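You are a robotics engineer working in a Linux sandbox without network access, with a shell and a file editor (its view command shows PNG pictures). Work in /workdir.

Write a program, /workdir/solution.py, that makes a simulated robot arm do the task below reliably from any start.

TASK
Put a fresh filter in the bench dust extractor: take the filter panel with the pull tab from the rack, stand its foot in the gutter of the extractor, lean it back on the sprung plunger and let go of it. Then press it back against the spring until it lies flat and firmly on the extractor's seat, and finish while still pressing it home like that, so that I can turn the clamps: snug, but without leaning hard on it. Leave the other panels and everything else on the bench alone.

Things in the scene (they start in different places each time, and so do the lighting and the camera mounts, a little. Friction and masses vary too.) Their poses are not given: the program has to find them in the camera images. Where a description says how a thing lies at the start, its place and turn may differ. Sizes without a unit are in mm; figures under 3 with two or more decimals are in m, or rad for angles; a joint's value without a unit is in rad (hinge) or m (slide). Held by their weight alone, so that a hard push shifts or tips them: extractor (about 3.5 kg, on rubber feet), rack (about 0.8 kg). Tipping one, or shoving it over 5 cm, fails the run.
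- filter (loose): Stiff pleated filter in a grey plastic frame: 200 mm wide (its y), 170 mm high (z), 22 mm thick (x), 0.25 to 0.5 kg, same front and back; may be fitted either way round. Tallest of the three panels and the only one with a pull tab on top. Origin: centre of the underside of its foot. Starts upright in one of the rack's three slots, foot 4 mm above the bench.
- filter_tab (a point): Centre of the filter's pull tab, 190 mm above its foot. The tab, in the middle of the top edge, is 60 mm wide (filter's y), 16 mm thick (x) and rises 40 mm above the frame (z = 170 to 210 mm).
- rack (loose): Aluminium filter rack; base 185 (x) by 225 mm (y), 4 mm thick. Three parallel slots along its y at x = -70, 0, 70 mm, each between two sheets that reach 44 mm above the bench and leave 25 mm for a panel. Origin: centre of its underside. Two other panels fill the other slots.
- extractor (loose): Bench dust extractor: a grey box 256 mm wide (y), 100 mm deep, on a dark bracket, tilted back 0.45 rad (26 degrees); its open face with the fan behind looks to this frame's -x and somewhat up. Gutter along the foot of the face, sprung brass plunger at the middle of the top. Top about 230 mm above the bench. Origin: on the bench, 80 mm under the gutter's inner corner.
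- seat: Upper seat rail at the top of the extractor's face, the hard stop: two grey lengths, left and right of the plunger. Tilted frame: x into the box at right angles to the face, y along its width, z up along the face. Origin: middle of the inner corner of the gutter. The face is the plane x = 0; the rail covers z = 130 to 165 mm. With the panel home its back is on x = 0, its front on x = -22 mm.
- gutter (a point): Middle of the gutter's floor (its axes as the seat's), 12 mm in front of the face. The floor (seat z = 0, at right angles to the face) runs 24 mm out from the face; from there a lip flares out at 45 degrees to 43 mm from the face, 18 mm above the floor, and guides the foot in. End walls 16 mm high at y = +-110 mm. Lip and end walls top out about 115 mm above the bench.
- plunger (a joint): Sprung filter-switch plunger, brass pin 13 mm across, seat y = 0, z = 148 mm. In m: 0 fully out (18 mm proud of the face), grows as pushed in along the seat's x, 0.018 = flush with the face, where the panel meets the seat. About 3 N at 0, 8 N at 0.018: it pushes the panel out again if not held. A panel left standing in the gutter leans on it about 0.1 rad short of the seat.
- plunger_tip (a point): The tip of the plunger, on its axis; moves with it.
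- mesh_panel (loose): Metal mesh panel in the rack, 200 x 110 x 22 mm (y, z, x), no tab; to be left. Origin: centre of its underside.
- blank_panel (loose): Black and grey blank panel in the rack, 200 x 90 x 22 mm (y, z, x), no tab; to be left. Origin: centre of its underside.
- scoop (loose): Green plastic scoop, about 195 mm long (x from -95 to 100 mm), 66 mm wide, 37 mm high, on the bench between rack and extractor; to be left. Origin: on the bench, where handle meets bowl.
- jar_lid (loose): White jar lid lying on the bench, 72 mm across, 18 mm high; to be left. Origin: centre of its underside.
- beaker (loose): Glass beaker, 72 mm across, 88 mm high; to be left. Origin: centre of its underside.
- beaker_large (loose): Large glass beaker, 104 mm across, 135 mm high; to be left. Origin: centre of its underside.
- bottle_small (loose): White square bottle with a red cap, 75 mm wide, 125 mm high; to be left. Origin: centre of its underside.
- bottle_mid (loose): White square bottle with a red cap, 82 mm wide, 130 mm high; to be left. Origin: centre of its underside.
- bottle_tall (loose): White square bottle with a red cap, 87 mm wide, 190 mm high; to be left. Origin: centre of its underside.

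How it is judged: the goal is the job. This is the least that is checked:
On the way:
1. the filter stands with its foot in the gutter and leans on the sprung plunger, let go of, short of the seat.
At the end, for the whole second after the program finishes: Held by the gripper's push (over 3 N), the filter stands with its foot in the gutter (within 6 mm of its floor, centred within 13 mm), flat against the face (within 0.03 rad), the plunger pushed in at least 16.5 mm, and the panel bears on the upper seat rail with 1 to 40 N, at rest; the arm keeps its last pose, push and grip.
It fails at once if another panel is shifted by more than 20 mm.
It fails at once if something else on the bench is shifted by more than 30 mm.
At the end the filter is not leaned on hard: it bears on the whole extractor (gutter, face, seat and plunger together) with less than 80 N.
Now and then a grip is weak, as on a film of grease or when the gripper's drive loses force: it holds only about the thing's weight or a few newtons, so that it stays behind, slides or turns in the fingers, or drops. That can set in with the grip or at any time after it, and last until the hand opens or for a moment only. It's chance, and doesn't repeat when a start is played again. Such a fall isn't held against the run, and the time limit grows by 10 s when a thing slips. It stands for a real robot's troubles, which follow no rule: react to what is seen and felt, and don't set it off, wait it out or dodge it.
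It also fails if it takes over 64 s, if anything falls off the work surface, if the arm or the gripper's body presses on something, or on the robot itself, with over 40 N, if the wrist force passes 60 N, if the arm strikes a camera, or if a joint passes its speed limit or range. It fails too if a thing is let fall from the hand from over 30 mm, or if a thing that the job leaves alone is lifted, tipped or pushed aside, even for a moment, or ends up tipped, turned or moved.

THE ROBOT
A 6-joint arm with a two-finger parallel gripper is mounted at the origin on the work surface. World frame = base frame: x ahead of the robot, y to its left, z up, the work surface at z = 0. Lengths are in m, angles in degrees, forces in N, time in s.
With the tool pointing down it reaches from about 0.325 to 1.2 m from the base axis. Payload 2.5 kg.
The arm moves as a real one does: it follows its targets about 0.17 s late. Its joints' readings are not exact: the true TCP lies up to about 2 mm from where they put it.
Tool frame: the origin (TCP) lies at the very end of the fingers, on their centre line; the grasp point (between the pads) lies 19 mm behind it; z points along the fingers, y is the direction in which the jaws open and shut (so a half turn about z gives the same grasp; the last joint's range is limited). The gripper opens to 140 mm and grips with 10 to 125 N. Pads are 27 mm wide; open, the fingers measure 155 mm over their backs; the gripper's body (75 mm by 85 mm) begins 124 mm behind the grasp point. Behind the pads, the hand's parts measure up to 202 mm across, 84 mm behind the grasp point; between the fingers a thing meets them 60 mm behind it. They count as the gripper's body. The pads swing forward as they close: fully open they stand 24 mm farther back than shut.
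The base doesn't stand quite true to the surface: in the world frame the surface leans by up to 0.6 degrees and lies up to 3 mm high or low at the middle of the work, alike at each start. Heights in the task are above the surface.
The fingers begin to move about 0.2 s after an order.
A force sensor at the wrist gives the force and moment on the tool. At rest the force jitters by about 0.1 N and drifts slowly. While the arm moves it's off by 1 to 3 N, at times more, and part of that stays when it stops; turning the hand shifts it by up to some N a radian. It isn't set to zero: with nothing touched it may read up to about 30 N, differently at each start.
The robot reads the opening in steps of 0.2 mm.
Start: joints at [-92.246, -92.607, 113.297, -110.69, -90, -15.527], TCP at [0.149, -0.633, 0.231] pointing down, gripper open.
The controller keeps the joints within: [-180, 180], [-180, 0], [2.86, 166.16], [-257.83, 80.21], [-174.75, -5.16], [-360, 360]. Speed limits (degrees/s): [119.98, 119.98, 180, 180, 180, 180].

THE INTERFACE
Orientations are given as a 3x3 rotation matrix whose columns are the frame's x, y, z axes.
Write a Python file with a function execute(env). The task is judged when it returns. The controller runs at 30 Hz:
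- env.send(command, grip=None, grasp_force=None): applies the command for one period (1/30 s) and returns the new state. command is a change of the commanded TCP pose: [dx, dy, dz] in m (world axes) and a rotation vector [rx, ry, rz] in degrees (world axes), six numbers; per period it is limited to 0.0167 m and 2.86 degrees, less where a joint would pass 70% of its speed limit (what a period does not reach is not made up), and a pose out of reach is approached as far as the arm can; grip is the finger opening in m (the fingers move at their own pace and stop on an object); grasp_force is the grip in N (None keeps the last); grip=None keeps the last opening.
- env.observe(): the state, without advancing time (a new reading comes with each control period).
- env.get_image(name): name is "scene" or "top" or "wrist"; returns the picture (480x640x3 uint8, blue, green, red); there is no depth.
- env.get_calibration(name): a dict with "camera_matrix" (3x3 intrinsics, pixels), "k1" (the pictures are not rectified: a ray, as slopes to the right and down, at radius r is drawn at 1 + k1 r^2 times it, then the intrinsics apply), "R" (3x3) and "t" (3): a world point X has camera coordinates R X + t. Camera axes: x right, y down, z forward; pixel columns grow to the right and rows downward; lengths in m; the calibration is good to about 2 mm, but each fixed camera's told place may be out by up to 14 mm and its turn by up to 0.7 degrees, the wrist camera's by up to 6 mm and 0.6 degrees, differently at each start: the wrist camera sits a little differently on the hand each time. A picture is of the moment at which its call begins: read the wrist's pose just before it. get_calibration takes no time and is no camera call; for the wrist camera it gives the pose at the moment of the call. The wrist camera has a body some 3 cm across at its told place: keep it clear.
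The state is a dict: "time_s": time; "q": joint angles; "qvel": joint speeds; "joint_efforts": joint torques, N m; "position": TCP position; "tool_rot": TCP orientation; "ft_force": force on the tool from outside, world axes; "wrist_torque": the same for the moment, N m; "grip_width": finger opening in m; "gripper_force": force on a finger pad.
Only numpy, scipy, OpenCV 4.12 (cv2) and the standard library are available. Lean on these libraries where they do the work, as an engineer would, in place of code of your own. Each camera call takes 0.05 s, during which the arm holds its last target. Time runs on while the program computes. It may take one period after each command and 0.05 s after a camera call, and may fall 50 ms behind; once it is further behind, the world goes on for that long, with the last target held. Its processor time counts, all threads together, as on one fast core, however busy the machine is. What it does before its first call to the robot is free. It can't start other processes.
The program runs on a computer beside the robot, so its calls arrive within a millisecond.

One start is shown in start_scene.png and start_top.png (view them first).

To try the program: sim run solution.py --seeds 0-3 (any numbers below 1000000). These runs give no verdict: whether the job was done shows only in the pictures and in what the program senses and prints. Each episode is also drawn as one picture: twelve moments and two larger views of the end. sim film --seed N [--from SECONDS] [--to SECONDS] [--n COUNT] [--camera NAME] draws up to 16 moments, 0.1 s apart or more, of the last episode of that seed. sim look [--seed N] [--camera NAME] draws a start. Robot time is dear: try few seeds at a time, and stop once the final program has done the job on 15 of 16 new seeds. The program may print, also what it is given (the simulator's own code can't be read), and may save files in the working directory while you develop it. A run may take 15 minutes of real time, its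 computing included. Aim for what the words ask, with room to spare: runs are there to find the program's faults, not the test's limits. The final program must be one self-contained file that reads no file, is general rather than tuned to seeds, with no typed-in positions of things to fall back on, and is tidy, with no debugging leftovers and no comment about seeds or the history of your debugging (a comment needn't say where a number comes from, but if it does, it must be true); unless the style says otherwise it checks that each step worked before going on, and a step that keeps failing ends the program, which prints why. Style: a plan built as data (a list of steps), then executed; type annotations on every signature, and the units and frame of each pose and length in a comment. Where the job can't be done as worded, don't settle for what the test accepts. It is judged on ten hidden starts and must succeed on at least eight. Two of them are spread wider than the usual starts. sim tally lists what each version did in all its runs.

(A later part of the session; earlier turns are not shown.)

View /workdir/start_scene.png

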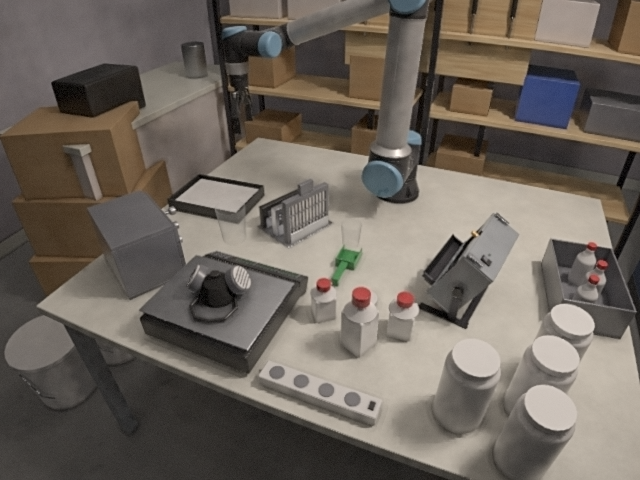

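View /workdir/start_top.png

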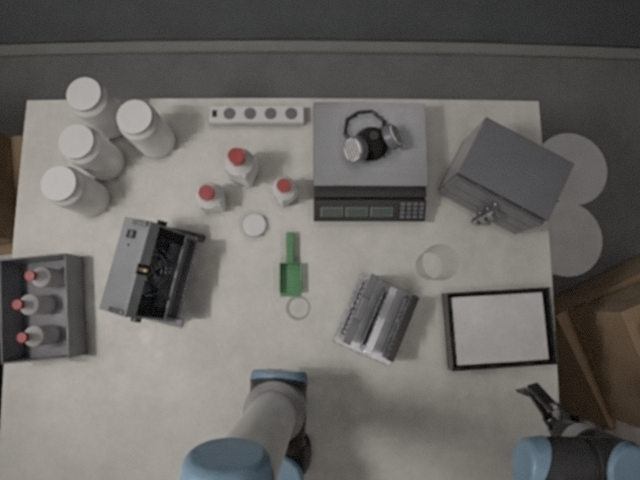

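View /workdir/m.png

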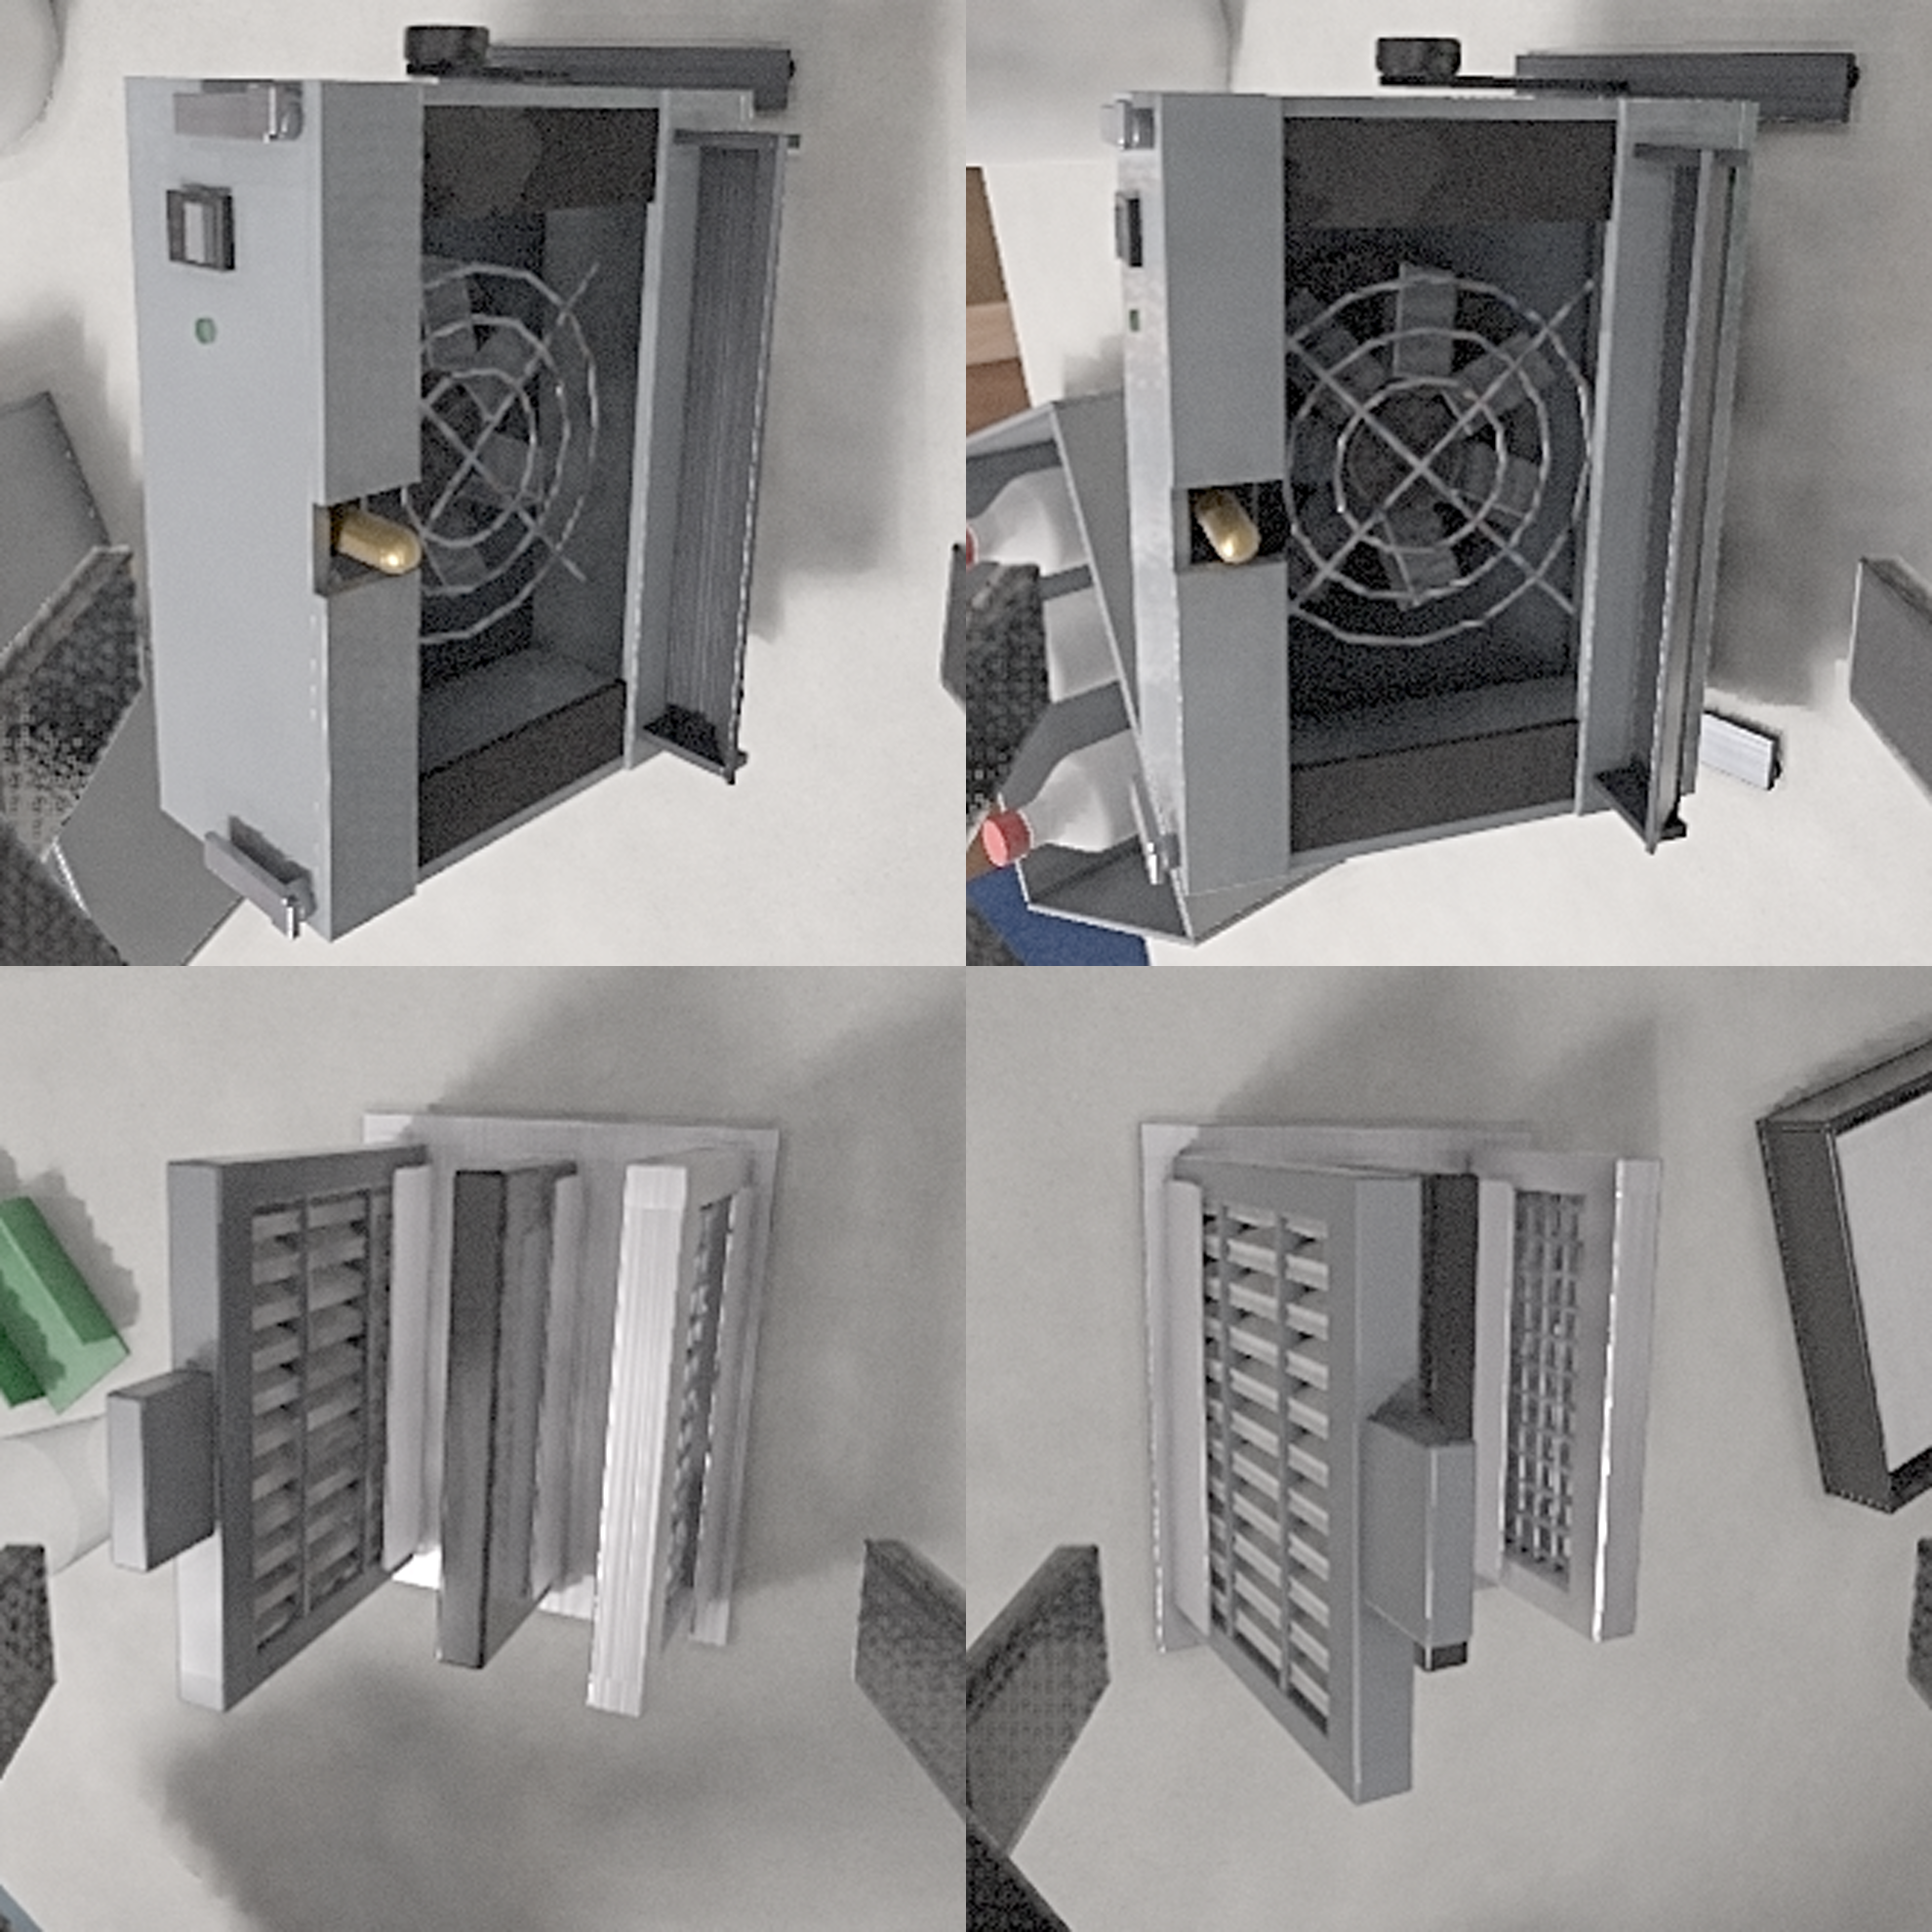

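```bash
cd /workdir; cat > dev/tri.py <<'E'
import cv2,numpy as np,pickle
from scipy.optimize import least_squares
from scipy.spatial.transform import Rotation as Ro
np.set_printoptions(precision=1,suppress=True)
s=pickle.load(open('data/p1.pkl','rb'))
def proj(i,X):
    c=s[i][2];q=c['R']@X+c['t'];p=q[:2]/q[2];p=p*(1+c['k1']*p@p);K=c['camera_matrix'];return p*K[0,0]+K[:2,2]
off={8:(150,90,0,0),9:(170,85,966,0),3:(180,80,0,966),4:(150,80,966,966)}
def px(i,u,v): o=off[i];return np.array([(u-o[2])/2.927+o[0]-.5,(v-o[3])/2.927+o[1]-.5])
def tri(obs):
    r=least_squares(lambda X:np.concatenate([proj(i,X)-px(i,*p) for i,p in obs.items()]),[.5,0,.1]);return r.x,r.fun
P={'topfront+':{8:(320,80),9:(1162,92)},'topfront-':{8:(331,940),9:(1187,895)},'rail+':{8:(421,85),9:(1282,97)},'rail-':{8:(416,893),9:(1290,876)},
'notch+':{8:(418,483),9:(1283,480)},'notch-':{8:(416,565),9:(1285,557)},'low+':{8:(668,91),9:(1622,99)},'low-':{8:(632,767),9:(1583,813)},
'back+':{8:(125,77),9:(1112,93)},'lip-':{8:(732,782),9:(1652,852)},'wall+':{8:(676,130),9:(1636,146)},'tip':{8:(410,558),9:(1246,550)},'foot':{8:(790,50),9:(1850,54)},'footin':{8:(788,108),9:(1848,122)},'bot+':{8:(752,92),9:(1757,103)},'open+':{8:(658,108),9:(1617,120)}}
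X={k:tri(v) for k,v in P.items()}
y=X['topfront+'][0]-X['topfront-'][0];print(np.linalg.norm(y),y*1000);y[2]=0;y/=np.linalg.norm(y);y=-y
x=np.cross(y,[0,0,1]);R=np.c_[x,y,[0,0,1]]@Ro.from_euler('y',.45).as_matrix()
o=(X['topfront+'][0]+X['topfront-'][0])/2-R@[0,0,.165];print(o*1000,np.degrees(np.arctan2(x[1],x[0])))
for k,(p,f) in X.items():print(k,R.T@(p-o)*1000,f)
P={'a':{3:(168,1162),4:(1353,1178)},'b':{3:(218,1163),4:(1420,1178)},'c':{3:(178,1703),4:(1358,1803)},'d':{3:(223,1712),4:(1411,1789)},'tab':{3:(108,1396),4:(1433,1445)},'tab2':{3:(147,1571),4:(1472,1640)},'base':{3:(364,1113),4:(1141,1125)}}
for k,v in P.items(): p,f=tri(v);print(k,p*1000,f)
E
python3 dev/tri.py
```

```text
0.2561260029769997 [245.8 -71.9  -1. ]
[509.5 270.   78.6] 73.69743075218948
topfront+ [   0.2 -128.1  164.6] [ 0.  -0.7  0.   0.7]
topfront- [ -0.2 128.1 165.4] [-0. -0. -0.  0.]
rail+ [   0.2 -127.3  130.5] [ 0.  -0.5  0.   0.6]
rail- [  0.7 129.1 130.1] [-0.  -0.1 -0.   0.1]
notch+ [ -0.7 -13.2 131.5] [-0.  -0.3 -0.   0.3]
notch- [  0.9  13.2 130.7] [-0.  -0.6 -0.1  0.6]
low+ [   1.  -127.8   20.7] [ 0.  -1.1 -0.   1. ]
low- [  2.2 127.9  17.9] [-0.  -0.4 -0.1  0.4]
back+ [  96.7 -127.5  167.3] [ 0.  -0.1  0.   0.1]
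lip- [-42.2 115.7  15.6] [-0.  -0.1 -0.   0.1]
wall+ [   1.5 -114.1   14.4] [-0.  -0.2 -0.   0.2]
tip [-14.6   2.8 146.4] [-0. -0. -0.  0.]
foot [  18.6 -144.5  -78.1] [ 0.  -0.8  0.   0.7]
footin [  19.  -121.7  -80.6] [ 0.  -0.4 -0.   0.4]
bot+ [   2.3 -127.7  -30.2] [ 0.  -0.6 -0.   0.5]
open+ [   5.9 -121.6   19.4] [-0.  -0.6 -0.   0.5]
a [ 538.2 -184.5  170.5] [-0.   0.6 -0.  -0.5]
b [ 532.5 -204.6  172. ] [-0.   1.1 -0.  -1. ]
c [ 347.7 -129.   173.9] [ 0.1 -0.4  0.1  0.3]
d [ 342.3 -147.5  173.4] [-0.1  0.3 -0.1 -0.3]
tab [ 469.8 -169.1  212.2] [ 0.1 -0.7  0.1  0.6]
tab2 [ 409.9 -165.3  213.1] [-0.2  0.7 -0.1 -0.6]
base [ 553.1 -176.     1. ] [-0.   1.4 -0.  -1.2]
```

```bash
cd /workdir; for s in $(seq 0 39); do f=$(sim look --seed $s --camera top | awk '{print $2}'); cp $f data/top_$s.png; done; python3 -c "
import cv2,numpy as np
im=[cv2.resize(cv2.imread(f'data/top_{i}.png')[120:400,60:480],None,fx=.9,fy=.9) for i in range(40)]
cv2.imwrite('m.png',np.vstack([np.hstack(im[i:i+5]) for i in range(0,40,5)]))"
cat >> dev/tri.py <<'E'
def tri2(o):
    r=least_squares(lambda X:np.concatenate([proj(i,X)-p for i,p in o.items()]),[.5,0,.1]);return r.x,r.fun
Rw=np.c_[x,y,[0,0,1]]
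for k,v in {'rear':{7:(259,118),10:(364,56),11:(225,111)},'front':{7:(370,120),10:(493,88),11:(341,114)}}.items():
    p,f=tri2(v);print(k,Rw.T@(p-o)*1000+[0,0,80],f)
E
python3 dev/tri.py | tail -2
```

View /workdir/m.png

```text
rear [ 131.4 -142.3    2.3] [ 0.6 -1.4  0.5  2.4 -1.3 -1.4]
front [ -18.6 -141.8   -3. ] [ 0.6 -0.3 -0.   0.4 -0.7 -0.3]
```

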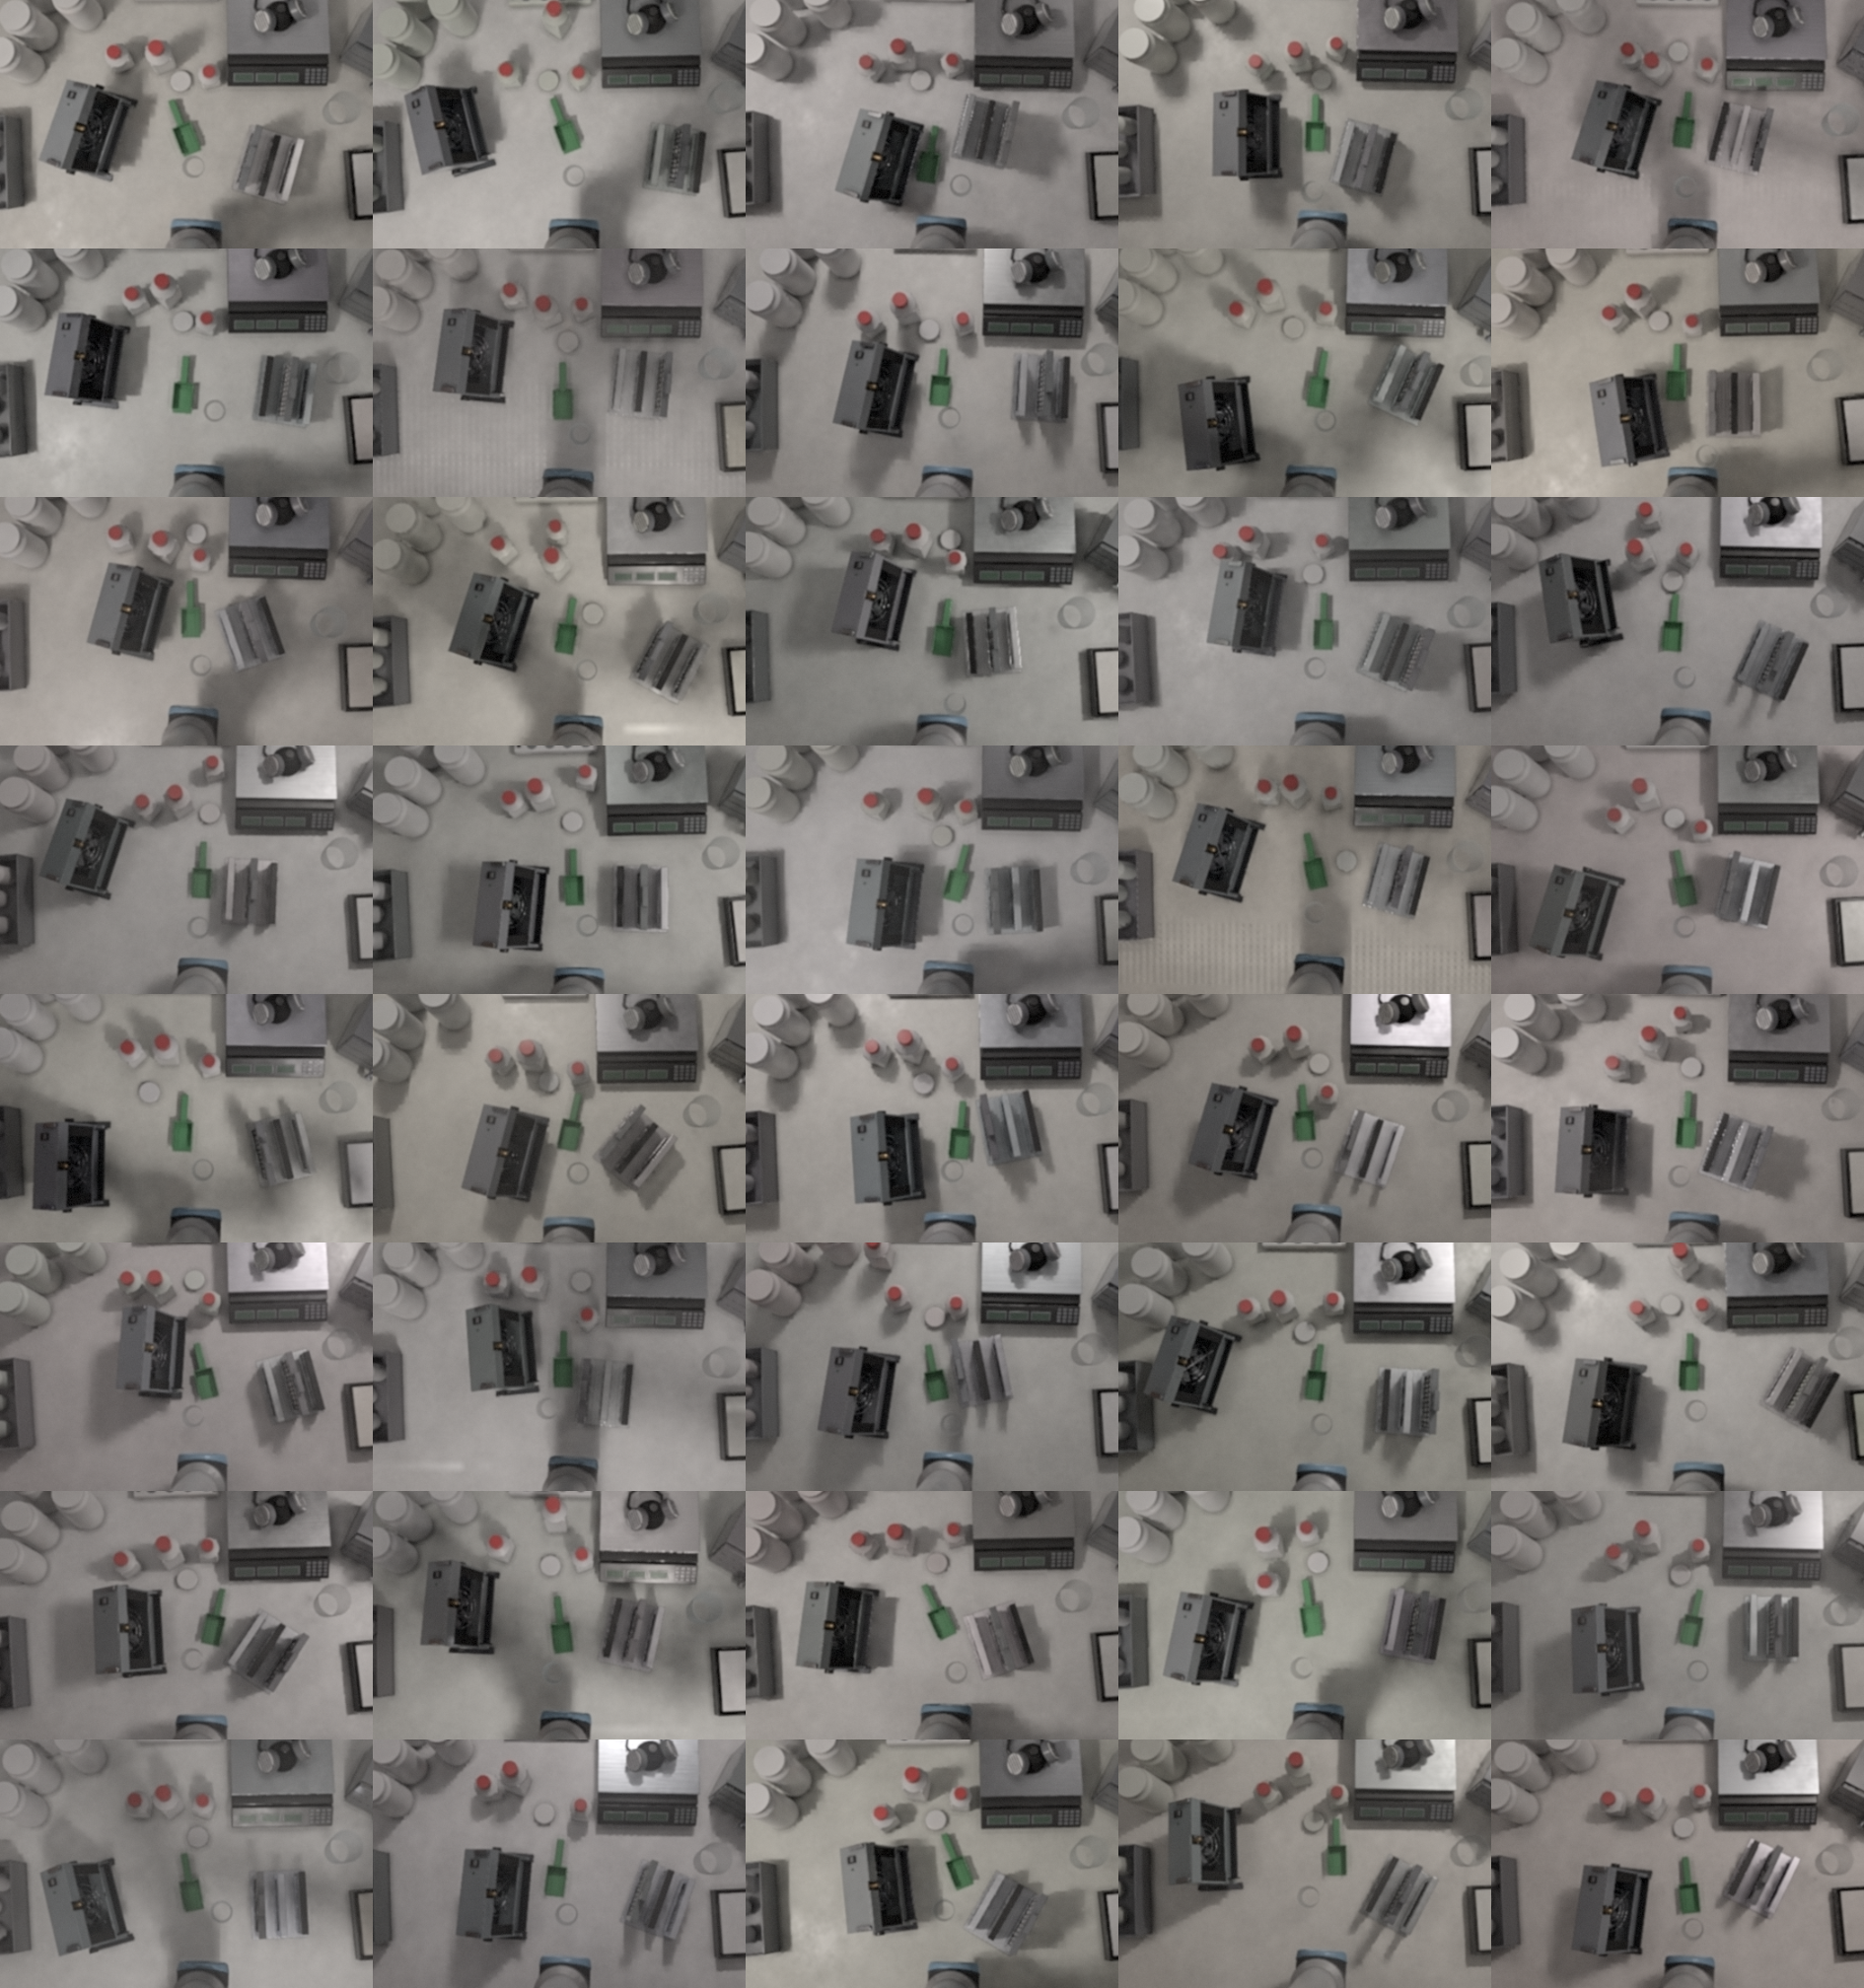

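```bash
cd /workdir; cat > dev/a_vision.py <<'E'
"""Put a fresh filter into the bench dust extractor and hold it pressed home.

Conventions: lengths in m, angles in rad, forces in N, times in s, unless a comment says
otherwise. A pose is a 4x4 matrix that takes points from the thing's own frame into the world
(robot base) frame, unless a comment names another. The thing frames are those of the task.
"""
from __future__ import annotations

from dataclasses import dataclass, field
from typing import Any, Callable, Iterable, Sequence

import cv2
import numpy as np
from scipy.ndimage import map_coordinates
from scipy.optimize import least_squares
from scipy.spatial.transform import Rotation

Array = np.ndarray
Triple = Sequence[float]
MM = 1e-3


# ------------------------------------------------------------------------------- geometry

def pose(xyz: Triple = (0, 0, 0), rotvec: Triple = (0, 0, 0)) -> Array:
    """Pose from a place (m) and a rotation vector (rad), both in the parent frame."""
    out = np.eye(4)
    out[:3, :3] = Rotation.from_rotvec(np.array(rotvec, float)).as_matrix()
    out[:3, 3] = xyz
    return out


def inverse(frame: Array) -> Array:
    return np.linalg.inv(frame)


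def transform(frame: Array, points: Array) -> Array:
    """Points (m) of `frame`, expressed in its parent frame."""
    return points @ frame[:3, :3].T + frame[:3, 3]


def shifted(frame: Array, offset: Triple) -> Array:
    """`frame` moved by `offset` (m, axes of its parent frame)."""
    return pose(offset) @ frame


def turn_of(frame: Array) -> Array:
    """Rotation vector (rad) of a pose."""
    return Rotation.from_matrix(frame[:3, :3]).as_rotvec()


def yaw_of(frame: Array) -> float:
    """Turn (rad) about the vertical, read from the frame's y axis."""
    return float(np.arctan2(-frame[0, 1], frame[1, 1]))


@dataclass(frozen=True)
class Model:
    """Wire model of a thing, in m in its own frame."""
    edges: Array   # (n, 2, 3): the two ends of each straight edge
    solids: Array  # (m, 2, 3): opposite corners of the boxes that can hide an edge


def mirrored(pairs_mm: Iterable[tuple[Triple, Triple]], axes: Sequence[int]) -> Array:
    """Point pairs given in mm, with their mirror images in the given axes; result in m."""
    pairs = np.array(list(pairs_mm), float).reshape(-1, 2, 3)
    for axis in axes:
        images = pairs * np.where(np.arange(3) == axis, -1, 1)
        own_image = np.all(images == pairs[:, ::-1], axis=(1, 2))
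        pairs = np.concatenate([pairs, images[~own_image]])
    return pairs * MM


# Filter frame, mm: frame top, frame ends, foot, tab top, tab ends.
FILTER = Model(
    mirrored([((11, -100, 170), (11, 100, 170)), ((-11, 100, 170), (11, 100, 170)),
              ((11, 100, 45), (11, 100, 170)),
              ((8, -30, 210), (8, 30, 210)), ((-8, 30, 210), (8, 30, 210)),
              ((8, 30, 170), (8, 30, 210))], (0, 1)),
    mirrored([((-11, -100, 0), (11, 100, 170)), ((-8, -30, 170), (8, 30, 210))], ()))

# Seat frame, mm: top of the box, upper rail with its notch, rim of the opening, gutter lip.
EXTRACTOR = Model(
    mirrored([((100, -128, 165), (100, 128, 165)), ((0, 128, 165), (100, 128, 165)),
              ((0, 13, 165), (0, 128, 165)), ((0, 13, 130), (0, 128, 130)),
              ((0, 128, 130), (0, 128, 165)), ((0, 13, 130), (0, 13, 165)),
              ((6, -122, 20), (6, 122, 20)), ((6, 122, 20), (6, 122, 130)),
              ((-43, -114, 17), (-43, 114, 17))], (1,)),
    mirrored([((0, -128, 130), (100, 128, 165)), ((6, -128, -30), (100, 128, 130)),
              ((0, -128, -30), (6, 128, 20))], ()))

# Tool frame, mm: the inner faces of the pads of the fully open gripper.
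OPEN_PADS = Model(
    mirrored([((-13.5, 70, -24), (13.5, 70, -24)), ((13.5, 70, -24), (13.5, 70, -64)),
              ((-13.5, 70, -24), (-13.5, 70, -64))], (1,)),
    mirrored([], ()))

SEAT_IN_EXTRACTOR = pose((0, 0, 0.080), (0, 0.45, 0))  # seat frame in the extractor frame
FILTER_IN_RACK_Z = 0.004                               # m, foot above the bench


# --------------------------------------------------------------------------------- vision

@dataclass
class View:
    """One picture with the camera that took it."""
    light: Array      # logarithm of the brightness
    intrinsics: Array  # 3x3, pixels
    k1: float
    camera: Array     # camera pose
    tool: Array       # tool pose when the picture was taken

    def project(self, points: Array) -> Array:
        """Pixels (column, row) of world points (m)."""
        local = (points - self.camera[:3, 3]) @ self.camera[:3, :3]
        rays = local[..., :2] / np.maximum(local[..., 2:], 0.01)
        radius2 = np.minimum(np.sum(rays ** 2, axis=-1, keepdims=True), 2.0)
        return rays * (1 + self.k1 * radius2) * np.diag(self.intrinsics)[:2] + self.intrinsics[:2, 2]

    def plan(self, centre: Array, count: int, cell: float, height: float) -> Array:
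        """The picture redrawn on the level plane z = height: a square of count x count cells
        of size `cell` about world xy `centre` (all m), columns along x and rows along y."""
        steps = (np.arange(count) - (count - 1) / 2) * cell
        x, y = np.meshgrid(centre[0] + steps, centre[1] + steps)
        pixels = self.project(np.dstack([x, y, np.full_like(x, height)])).astype(np.float32)
        return cv2.remap(self.light, pixels, None, cv2.INTER_LINEAR, borderMode=cv2.BORDER_REPLICATE)


def make_view(image: Array, calibration: dict[str, Any], tool: Array) -> View:
    grey = cv2.cvtColor(image, cv2.COLOR_BGR2GRAY).astype(np.float32)
    world_in_camera = np.eye(4)
    world_in_camera[:3, :3], world_in_camera[:3, 3] = calibration["R"], calibration["t"]
    return View(np.log(cv2.GaussianBlur(grey, (0, 0), 0.8) + 20), np.array(calibration["camera_matrix"]),
                float(calibration["k1"]), inverse(world_in_camera), tool)


def search(views: Sequence[View], edges: Array, centre: Array, radius: float, cell: float,
           yaws: Array, slack: int = 1) -> list[tuple[float, Array]]:
    """Best place on the bench for each yaw (rad) of a thing whose `edges` (m, in a frame that
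    stands level on the bench) run along its x or y. Looks `radius` m about world xy `centre` in
    steps of `cell` m; an edge may be off by `slack` cells. Returns (score 0..1, pose), best first."""
    spans = np.abs(edges[:, 1] - edges[:, 0])
    edges, spans = (a[spans[:, 2] < 0.5 * spans[:, :2].max(axis=1)] for a in (edges, spans))
    middles = edges.mean(axis=1).round(4)
    reach = round(radius / cell)
    count = 2 * (reach + round(np.hypot(*np.abs(edges[..., :2]).max(axis=(0, 1))) / cell)) + 1
    half = count // 2
    plans = {z: [view.plan(centre, count, cell, z) for view in views] for z in set(middles[:, 2])}
    found = []
    for yaw in yaws:
        turn = cv2.getRotationMatrix2D((half, half), float(np.degrees(yaw)), 1.0)
        turned = {z: [cv2.warpAffine(p, turn, (count, count), borderMode=cv2.BORDER_REPLICATE) for p in ps]
                  for z, ps in plans.items()}
        total = np.zeros((2 * reach + 1, 2 * reach + 1), np.float32)
        for middle, span in zip(middles, spans):
            along_x = int(span[0] > span[1])
            length = round(span[:2].max() / cell) | 1
            column, row = half + np.round(middle[:2] / cell).astype(int)
            for plan in turned[middle[2]]:
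                step = cv2.Sobel(plan, cv2.CV_32F, 1 - along_x, along_x, ksize=1)
                step = cv2.blur(np.clip(step, -0.15, 0.15), (length, 1) if along_x else (1, length))
                step = cv2.dilate(np.abs(step[row - reach:row + reach + 1, column - reach:column + reach + 1]),
                                  np.ones((2 * slack + 1,) * 2, np.uint8))
                total += np.sqrt(step / 0.15)
        _, score, _, cells = cv2.minMaxLoc(cv2.blur(total, (3, 3)))
        place = pose((*centre[:2], 0), (0, 0, yaw)) @ pose((*(np.array(cells) - reach) * cell, 0))
        found.append((score / (len(edges) * len(views)), place))
    return sorted(found, key=lambda item: -item[0])


def striped_places(view: View, centre: Array, radius: float, avoid: Array, count: int) -> list[Array]:
    """Poses of the rack-sized patches richest in parallel edges, best first, with y along the
    stripes: within `radius` m of world xy `centre`, and clear of the thing at world xy `avoid`."""
    cell, height = 0.003, 0.08  # m
    size = 2 * round((radius + 0.1) / cell) + 1
    plan = view.plan(centre, size, cell, height)
    slope = cv2.Sobel(plan, cv2.CV_32F, 1, 0, ksize=1) + 1j * cv2.Sobel(plan, cv2.CV_32F, 0, 1, ksize=1)
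    stripe = np.clip(np.abs(slope) / 0.06 - 0.3, 0, 1) * np.exp(2j * np.angle(slope))
    stripe = cv2.GaussianBlur(np.dstack([stripe.real, stripe.imag]), (0, 0), 0.055 / cell) @ np.array([1, 1j])
    steps = (np.arange(size) - size // 2) * cell
    xy = np.dstack(np.meshgrid(steps, steps)) + centre[:2]
    score = np.abs(stripe) * (np.linalg.norm(xy - centre[:2], axis=2) < radius)
    places = []
    for _ in range(count):
        score[np.linalg.norm(xy - avoid[:2], axis=2) < 0.2] = 0
        best = np.unravel_index(np.argmax(score), score.shape)
        places.append(pose((*xy[best], 0), (0, 0, np.angle(stripe[best]) / 2)))
        avoid = xy[best]
    return places


def edge_pieces(model: Model, length: float) -> Array:
    """The model's edges cut into pieces of about `length` m: (n, 5 points, 3), own frame."""
    pieces = []
    for start, end in model.edges:
        count = max(1, round(float(np.linalg.norm(end - start)) / length))
        shares = (np.arange(count)[:, None] + np.linspace(0.15, 0.85, 5)) / count
        pieces.append(start + shares[..., None] * (end - start))
    return np.concatenate(pieces)


def in_sight(model: Model, points: Array, eye: Array) -> Array:
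    """Which points the model's own solids leave visible from `eye` (m, model frame)."""
    seen = np.ones(len(points), bool)
    for low, high in model.solids:
        crossings = (np.array([low + 0.3 * MM, high - 0.3 * MM])[:, None] - points) / (eye - points + 1e-12)
        seen &= np.maximum(crossings.min(axis=0).max(axis=1), 0) >= crossings.max(axis=0).min(axis=1)
    return seen


def match_edges(view: View, model: Model, pieces: Array, place: Array, reach: float) -> tuple[Array, ...]:
    """For each visible piece of the model at `place`, the brightness step within `reach` pixels.
    Returns piece middles (m, own frame), image normals, step positions along them (pixels)
    and weights 0..1."""
    pixels = view.project(transform(place, pieces))
    along = pixels[:, -1] - pixels[:, 0]
    usable = (in_sight(model, pieces[:, 2], transform(inverse(place), view.camera[:3, 3]))
              & np.all((pixels > 5) & (pixels < np.array(view.light.shape[::-1]) - 5), axis=(1, 2))
              & (np.linalg.norm(along, axis=1) > 4))
    pixels, along = pixels[usable], along[usable]
    normals = along[:, ::-1] * (1, -1) / np.linalg.norm(along, axis=1, keepdims=True)
    offsets = np.arange(-reach - 1, reach + 1.01, 0.25)
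    probes = pixels[:, :, None] + offsets[:, None] * normals[:, None, None]
    profile = map_coordinates(view.light, (probes[..., 1], probes[..., 0]), order=1, mode="nearest").mean(axis=1)
    steps, offsets = np.abs(profile[:, 6:] - profile[:, :-6]), offsets[3:-3]
    peaks = steps[:, 1:-1] * ((steps[:, 1:-1] >= steps[:, 2:]) & (steps[:, 1:-1] >= steps[:, :-2]))
    best = np.argmax(np.sqrt(peaks) * np.exp(-0.5 * (offsets[1:-1] / reach) ** 2), axis=1)
    weights = np.clip(peaks[np.arange(len(best)), best] / 0.05 - 0.3, 0, 1)
    return pieces[usable, 2], normals, np.sum(pixels[:, 2] * normals, axis=1) + offsets[1:-1][best], weights


def fit(views: Sequence[View], model: Model, guess: Array, spread: Sequence[float],
        reaches: Sequence[float] = (8, 5, 3, 2), piece: float = 0.016) -> tuple[Array, float]:
    """Pull a model onto the edges in the views. `spread` is how far `guess` may be out, along
    (m) and about (rad) the model's axes; `reaches` are the search widths (pixels) of the rounds.
    Returns the pose and the share of the visible edges that were found where it puts them."""
    pieces = edge_pieces(model, piece)
    change = np.zeros(6)  # in units of `spread`

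    def place(units: Array) -> Array:
        return guess @ pose(*np.split(units * spread, 2))

    def errors(units: Array) -> Array:
        frame = place(units)
        return np.concatenate([np.sum(view.project(transform(frame, points)) * normals, axis=1) - positions
                               for view, (points, normals, positions, _) in zip(views, matches)])

    for reach in reaches:
        matches = [match_edges(view, model, pieces, place(change), reach) for view in views]
        weights = np.concatenate([match[3] for match in matches])
        if len(weights) < 6:
            return guess, 0.0
        change = least_squares(lambda units: np.r_[weights * errors(units), 0.5 * units], change,
                               loss="cauchy", f_scale=reach / 3, max_nfev=12).x
    return place(change), float(np.mean((weights > 0.1) & (np.abs(errors(change)) < 1.2)))
E
cat > dev/t1.py <<'E'
import sys,pickle,time;sys.path.insert(0,'dev')
from a_vision import *
cv2.setNumThreads(1)
s=pickle.load(open('data/p1.pkl','rb'))
def draw(img,v,m,P,col=(0,255,0),k=1):
    pc=edge_pieces(m,.008);ok=in_sight(m,pc[:,2],transform(inverse(P),v.camera[:3,3]))
    for p in v.project(transform(P,pc[ok,2])): cv2.circle(img,tuple(np.round((p+.5)*k-.5).astype(int).tolist()),0 if k==1 else 1,col,-1)
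if __name__=='__main__':
  out=[]
  for i in range(40):
    img=cv2.imread(f'data/top_{i}.png');v=make_view(img,s[0][2],np.eye(4));t=time.time()
    c=np.array([.5,0]);f=search([v],transform(SEAT_IN_EXTRACTOR,EXTRACTOR.edges),c,.5,.006,np.radians(np.arange(0,360,4)))
    E=f[0][1];sec=[a for a,p in f if np.linalg.norm(p[:3,3]-E[:3,3])>.05 or abs(turn_of(inverse(E)@p)[2])>.3][0]
    t1=time.time();r=striped_places(v,c,.45,transform(E,np.array([.06,0,0])),3)
    print(i,round(f[0][0],2),round(sec,2),round(t1-t,2),round(time.time()-t1,2),E[:2,3].round(2),round(np.degrees(yaw_of(E))),r[0][:2,3].round(2))
    draw(img,v,EXTRACTOR,E@SEAT_IN_EXTRACTOR)
    for j,P in enumerate(r):
        p=v.project(transform(P,np.array([[0,-.1,.08],[0,.1,.08]]))).astype(int);cv2.line(img,tuple(p[0].tolist()),tuple(p[1].tolist()),[(0,0,255),(255,0,0),(255,255,0)][j],2 if j==0 else 1)
    out.append(cv2.resize(img[120:400,60:480],None,fx=.9,fy=.9))
  cv2.imwrite('m.png',np.vstack([np.hstack(out[i:i+5]) for i in range(0,40,5)]))
E
python3 dev/t1.py
```

View /workdir/m.png

```text
0 1.0 0.95 1.27 0.12 [0.52 0.27] 72 [ 0.43 -0.26]
1 0.98 0.95 1.26 0.11 [0.56 0.31] 104 [ 0.74 -0.24]
2 0.97 0.97 1.4 0.1 [0.44 0.16] -104 [ 0.73 -0.24]
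3 0.99 0.92 1.24 0.11 [0.53 0.14] 92 [ 0.76 -0.28]
4 0.94 0.91 1.19 0.1 [0.52 0.15] 72 [ 0.52 -0.13]
5 0.99 0.96 1.25 0.11 [0.58 0.27] 80 [ 0.75 -0.24]
6 0.91 0.89 1.14 0.11 [0.61 0.34] -96 [ 0.52 -0.22]
7 0.97 0.93 1.17 0.13 [0.49 0.14] 80 [ 0.73 -0.27]
8 0.94 0.9 1.27 0.09 [0.42 0.22] 100 [ 0.52 -0.33]
9 0.99 0.92 1.13 0.1 [0.43 0.11] 100 [ 0.74 -0.24]
10 0.99 0.92 1.16 0.11 [0.57 0.14] 76 [ 0.77 -0.25]
11 0.91 0.88 1.36 0.13 [0.54 0.16] 76 [ 0.74 -0.27]
12 0.94 0.92 1.43 0.14 [0.6  0.15] 76 [ 0.74 -0.24]
13 0.98 0.92 1.29 0.1 [0.59 0.14] 84 [ 0.75 -0.25]
14 0.98 0.92 1.12 0.14 [0.64 0.27] 100 [ 0.75 -0.25]
15 0.94 0.93 1.22 0.13 [0.6  0.28] 72 [ 0.75 -0.28]
16 0.97 0.9 1.38 0.1 [0.44 0.11] 84 [ 0.46 -0.24]
17 0.99 0.92 1.25 0.11 [0.44 0.1 ] 84 [ 0.74 -0.27]
18 0.92 0.89 1.24 0.12 [0.65 0.44] -104 [ 0.76 -0.28]
19 0.97 0.91 1.38 0.12 [0.41 0.28] 76 [ 0.73 -0.23]
20 0.93 0.92 1.51 0.12 [0.42 0.43] -88 [ 0.46 -0.25]
21 0.99 0.92 1.39 0.13 [0.43 0.12] 76 [ 0.73 -0.24]
22 0.98 0.93 1.34 0.15 [0.44 0.1 ] 96 [ 0.75 -0.27]
23 0.93 0.9 1.28 0.12 [ 0.82 -0.23] 176 [ 0.45 -0.18]
24 0.99 0.92 1.32 0.12 [0.46 0.22] 88 [ 0.73 -0.27]
25 0.91 0.9 1.26 0.12 [ 0.82 -0.23] 180 [0.59 0.06]
26 0.94 0.89 0.99 0.11 [0.62 0.13] 96 [ 0.75 -0.26]
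27 0.94 0.92 1.09 0.1 [ 0.82 -0.25] 180 [ 0.54 -0.13]
28 0.94 0.93 1.18 0.11 [ 0.79 -0.25] 180 [ 0.44 -0.26]
29 0.99 0.93 1.06 0.08 [0.44 0.19] 84 [ 0.73 -0.26]
30 0.97 0.92 0.97 0.11 [0.51 0.14] 92 [ 0.73 -0.25]
31 0.9 0.9 1.28 0.14 [0.57 0.38] -92 [ 0.51 -0.19]
32 0.99 0.96 1.26 0.1 [0.52 0.26] 84 [ 0.76 -0.25]
33 0.98 0.94 1.16 0.1 [0.47 0.26] 80 [ 0.77 -0.27]
34 0.97 0.91 1.08 0.11 [0.46 0.18] 92 [ 0.73 -0.25]
35 0.97 0.9 1.21 0.1 [0.4  0.49] -76 [ 0.42 -0.26]
36 0.92 0.9 1.24 0.1 [ 0.81 -0.22] 180 [ 0.43 -0.3 ]
37 0.98 0.94 1.25 0.11 [0.49 0.13] 96 [ 0.74 -0.26]
38 0.97 0.91 0.97 0.13 [0.62 0.28] 92 [ 0.46 -0.25]
39 0.95 0.92 1.24 0.12 [0.41 0.17] 84 [ 0.51 -0.23]
```

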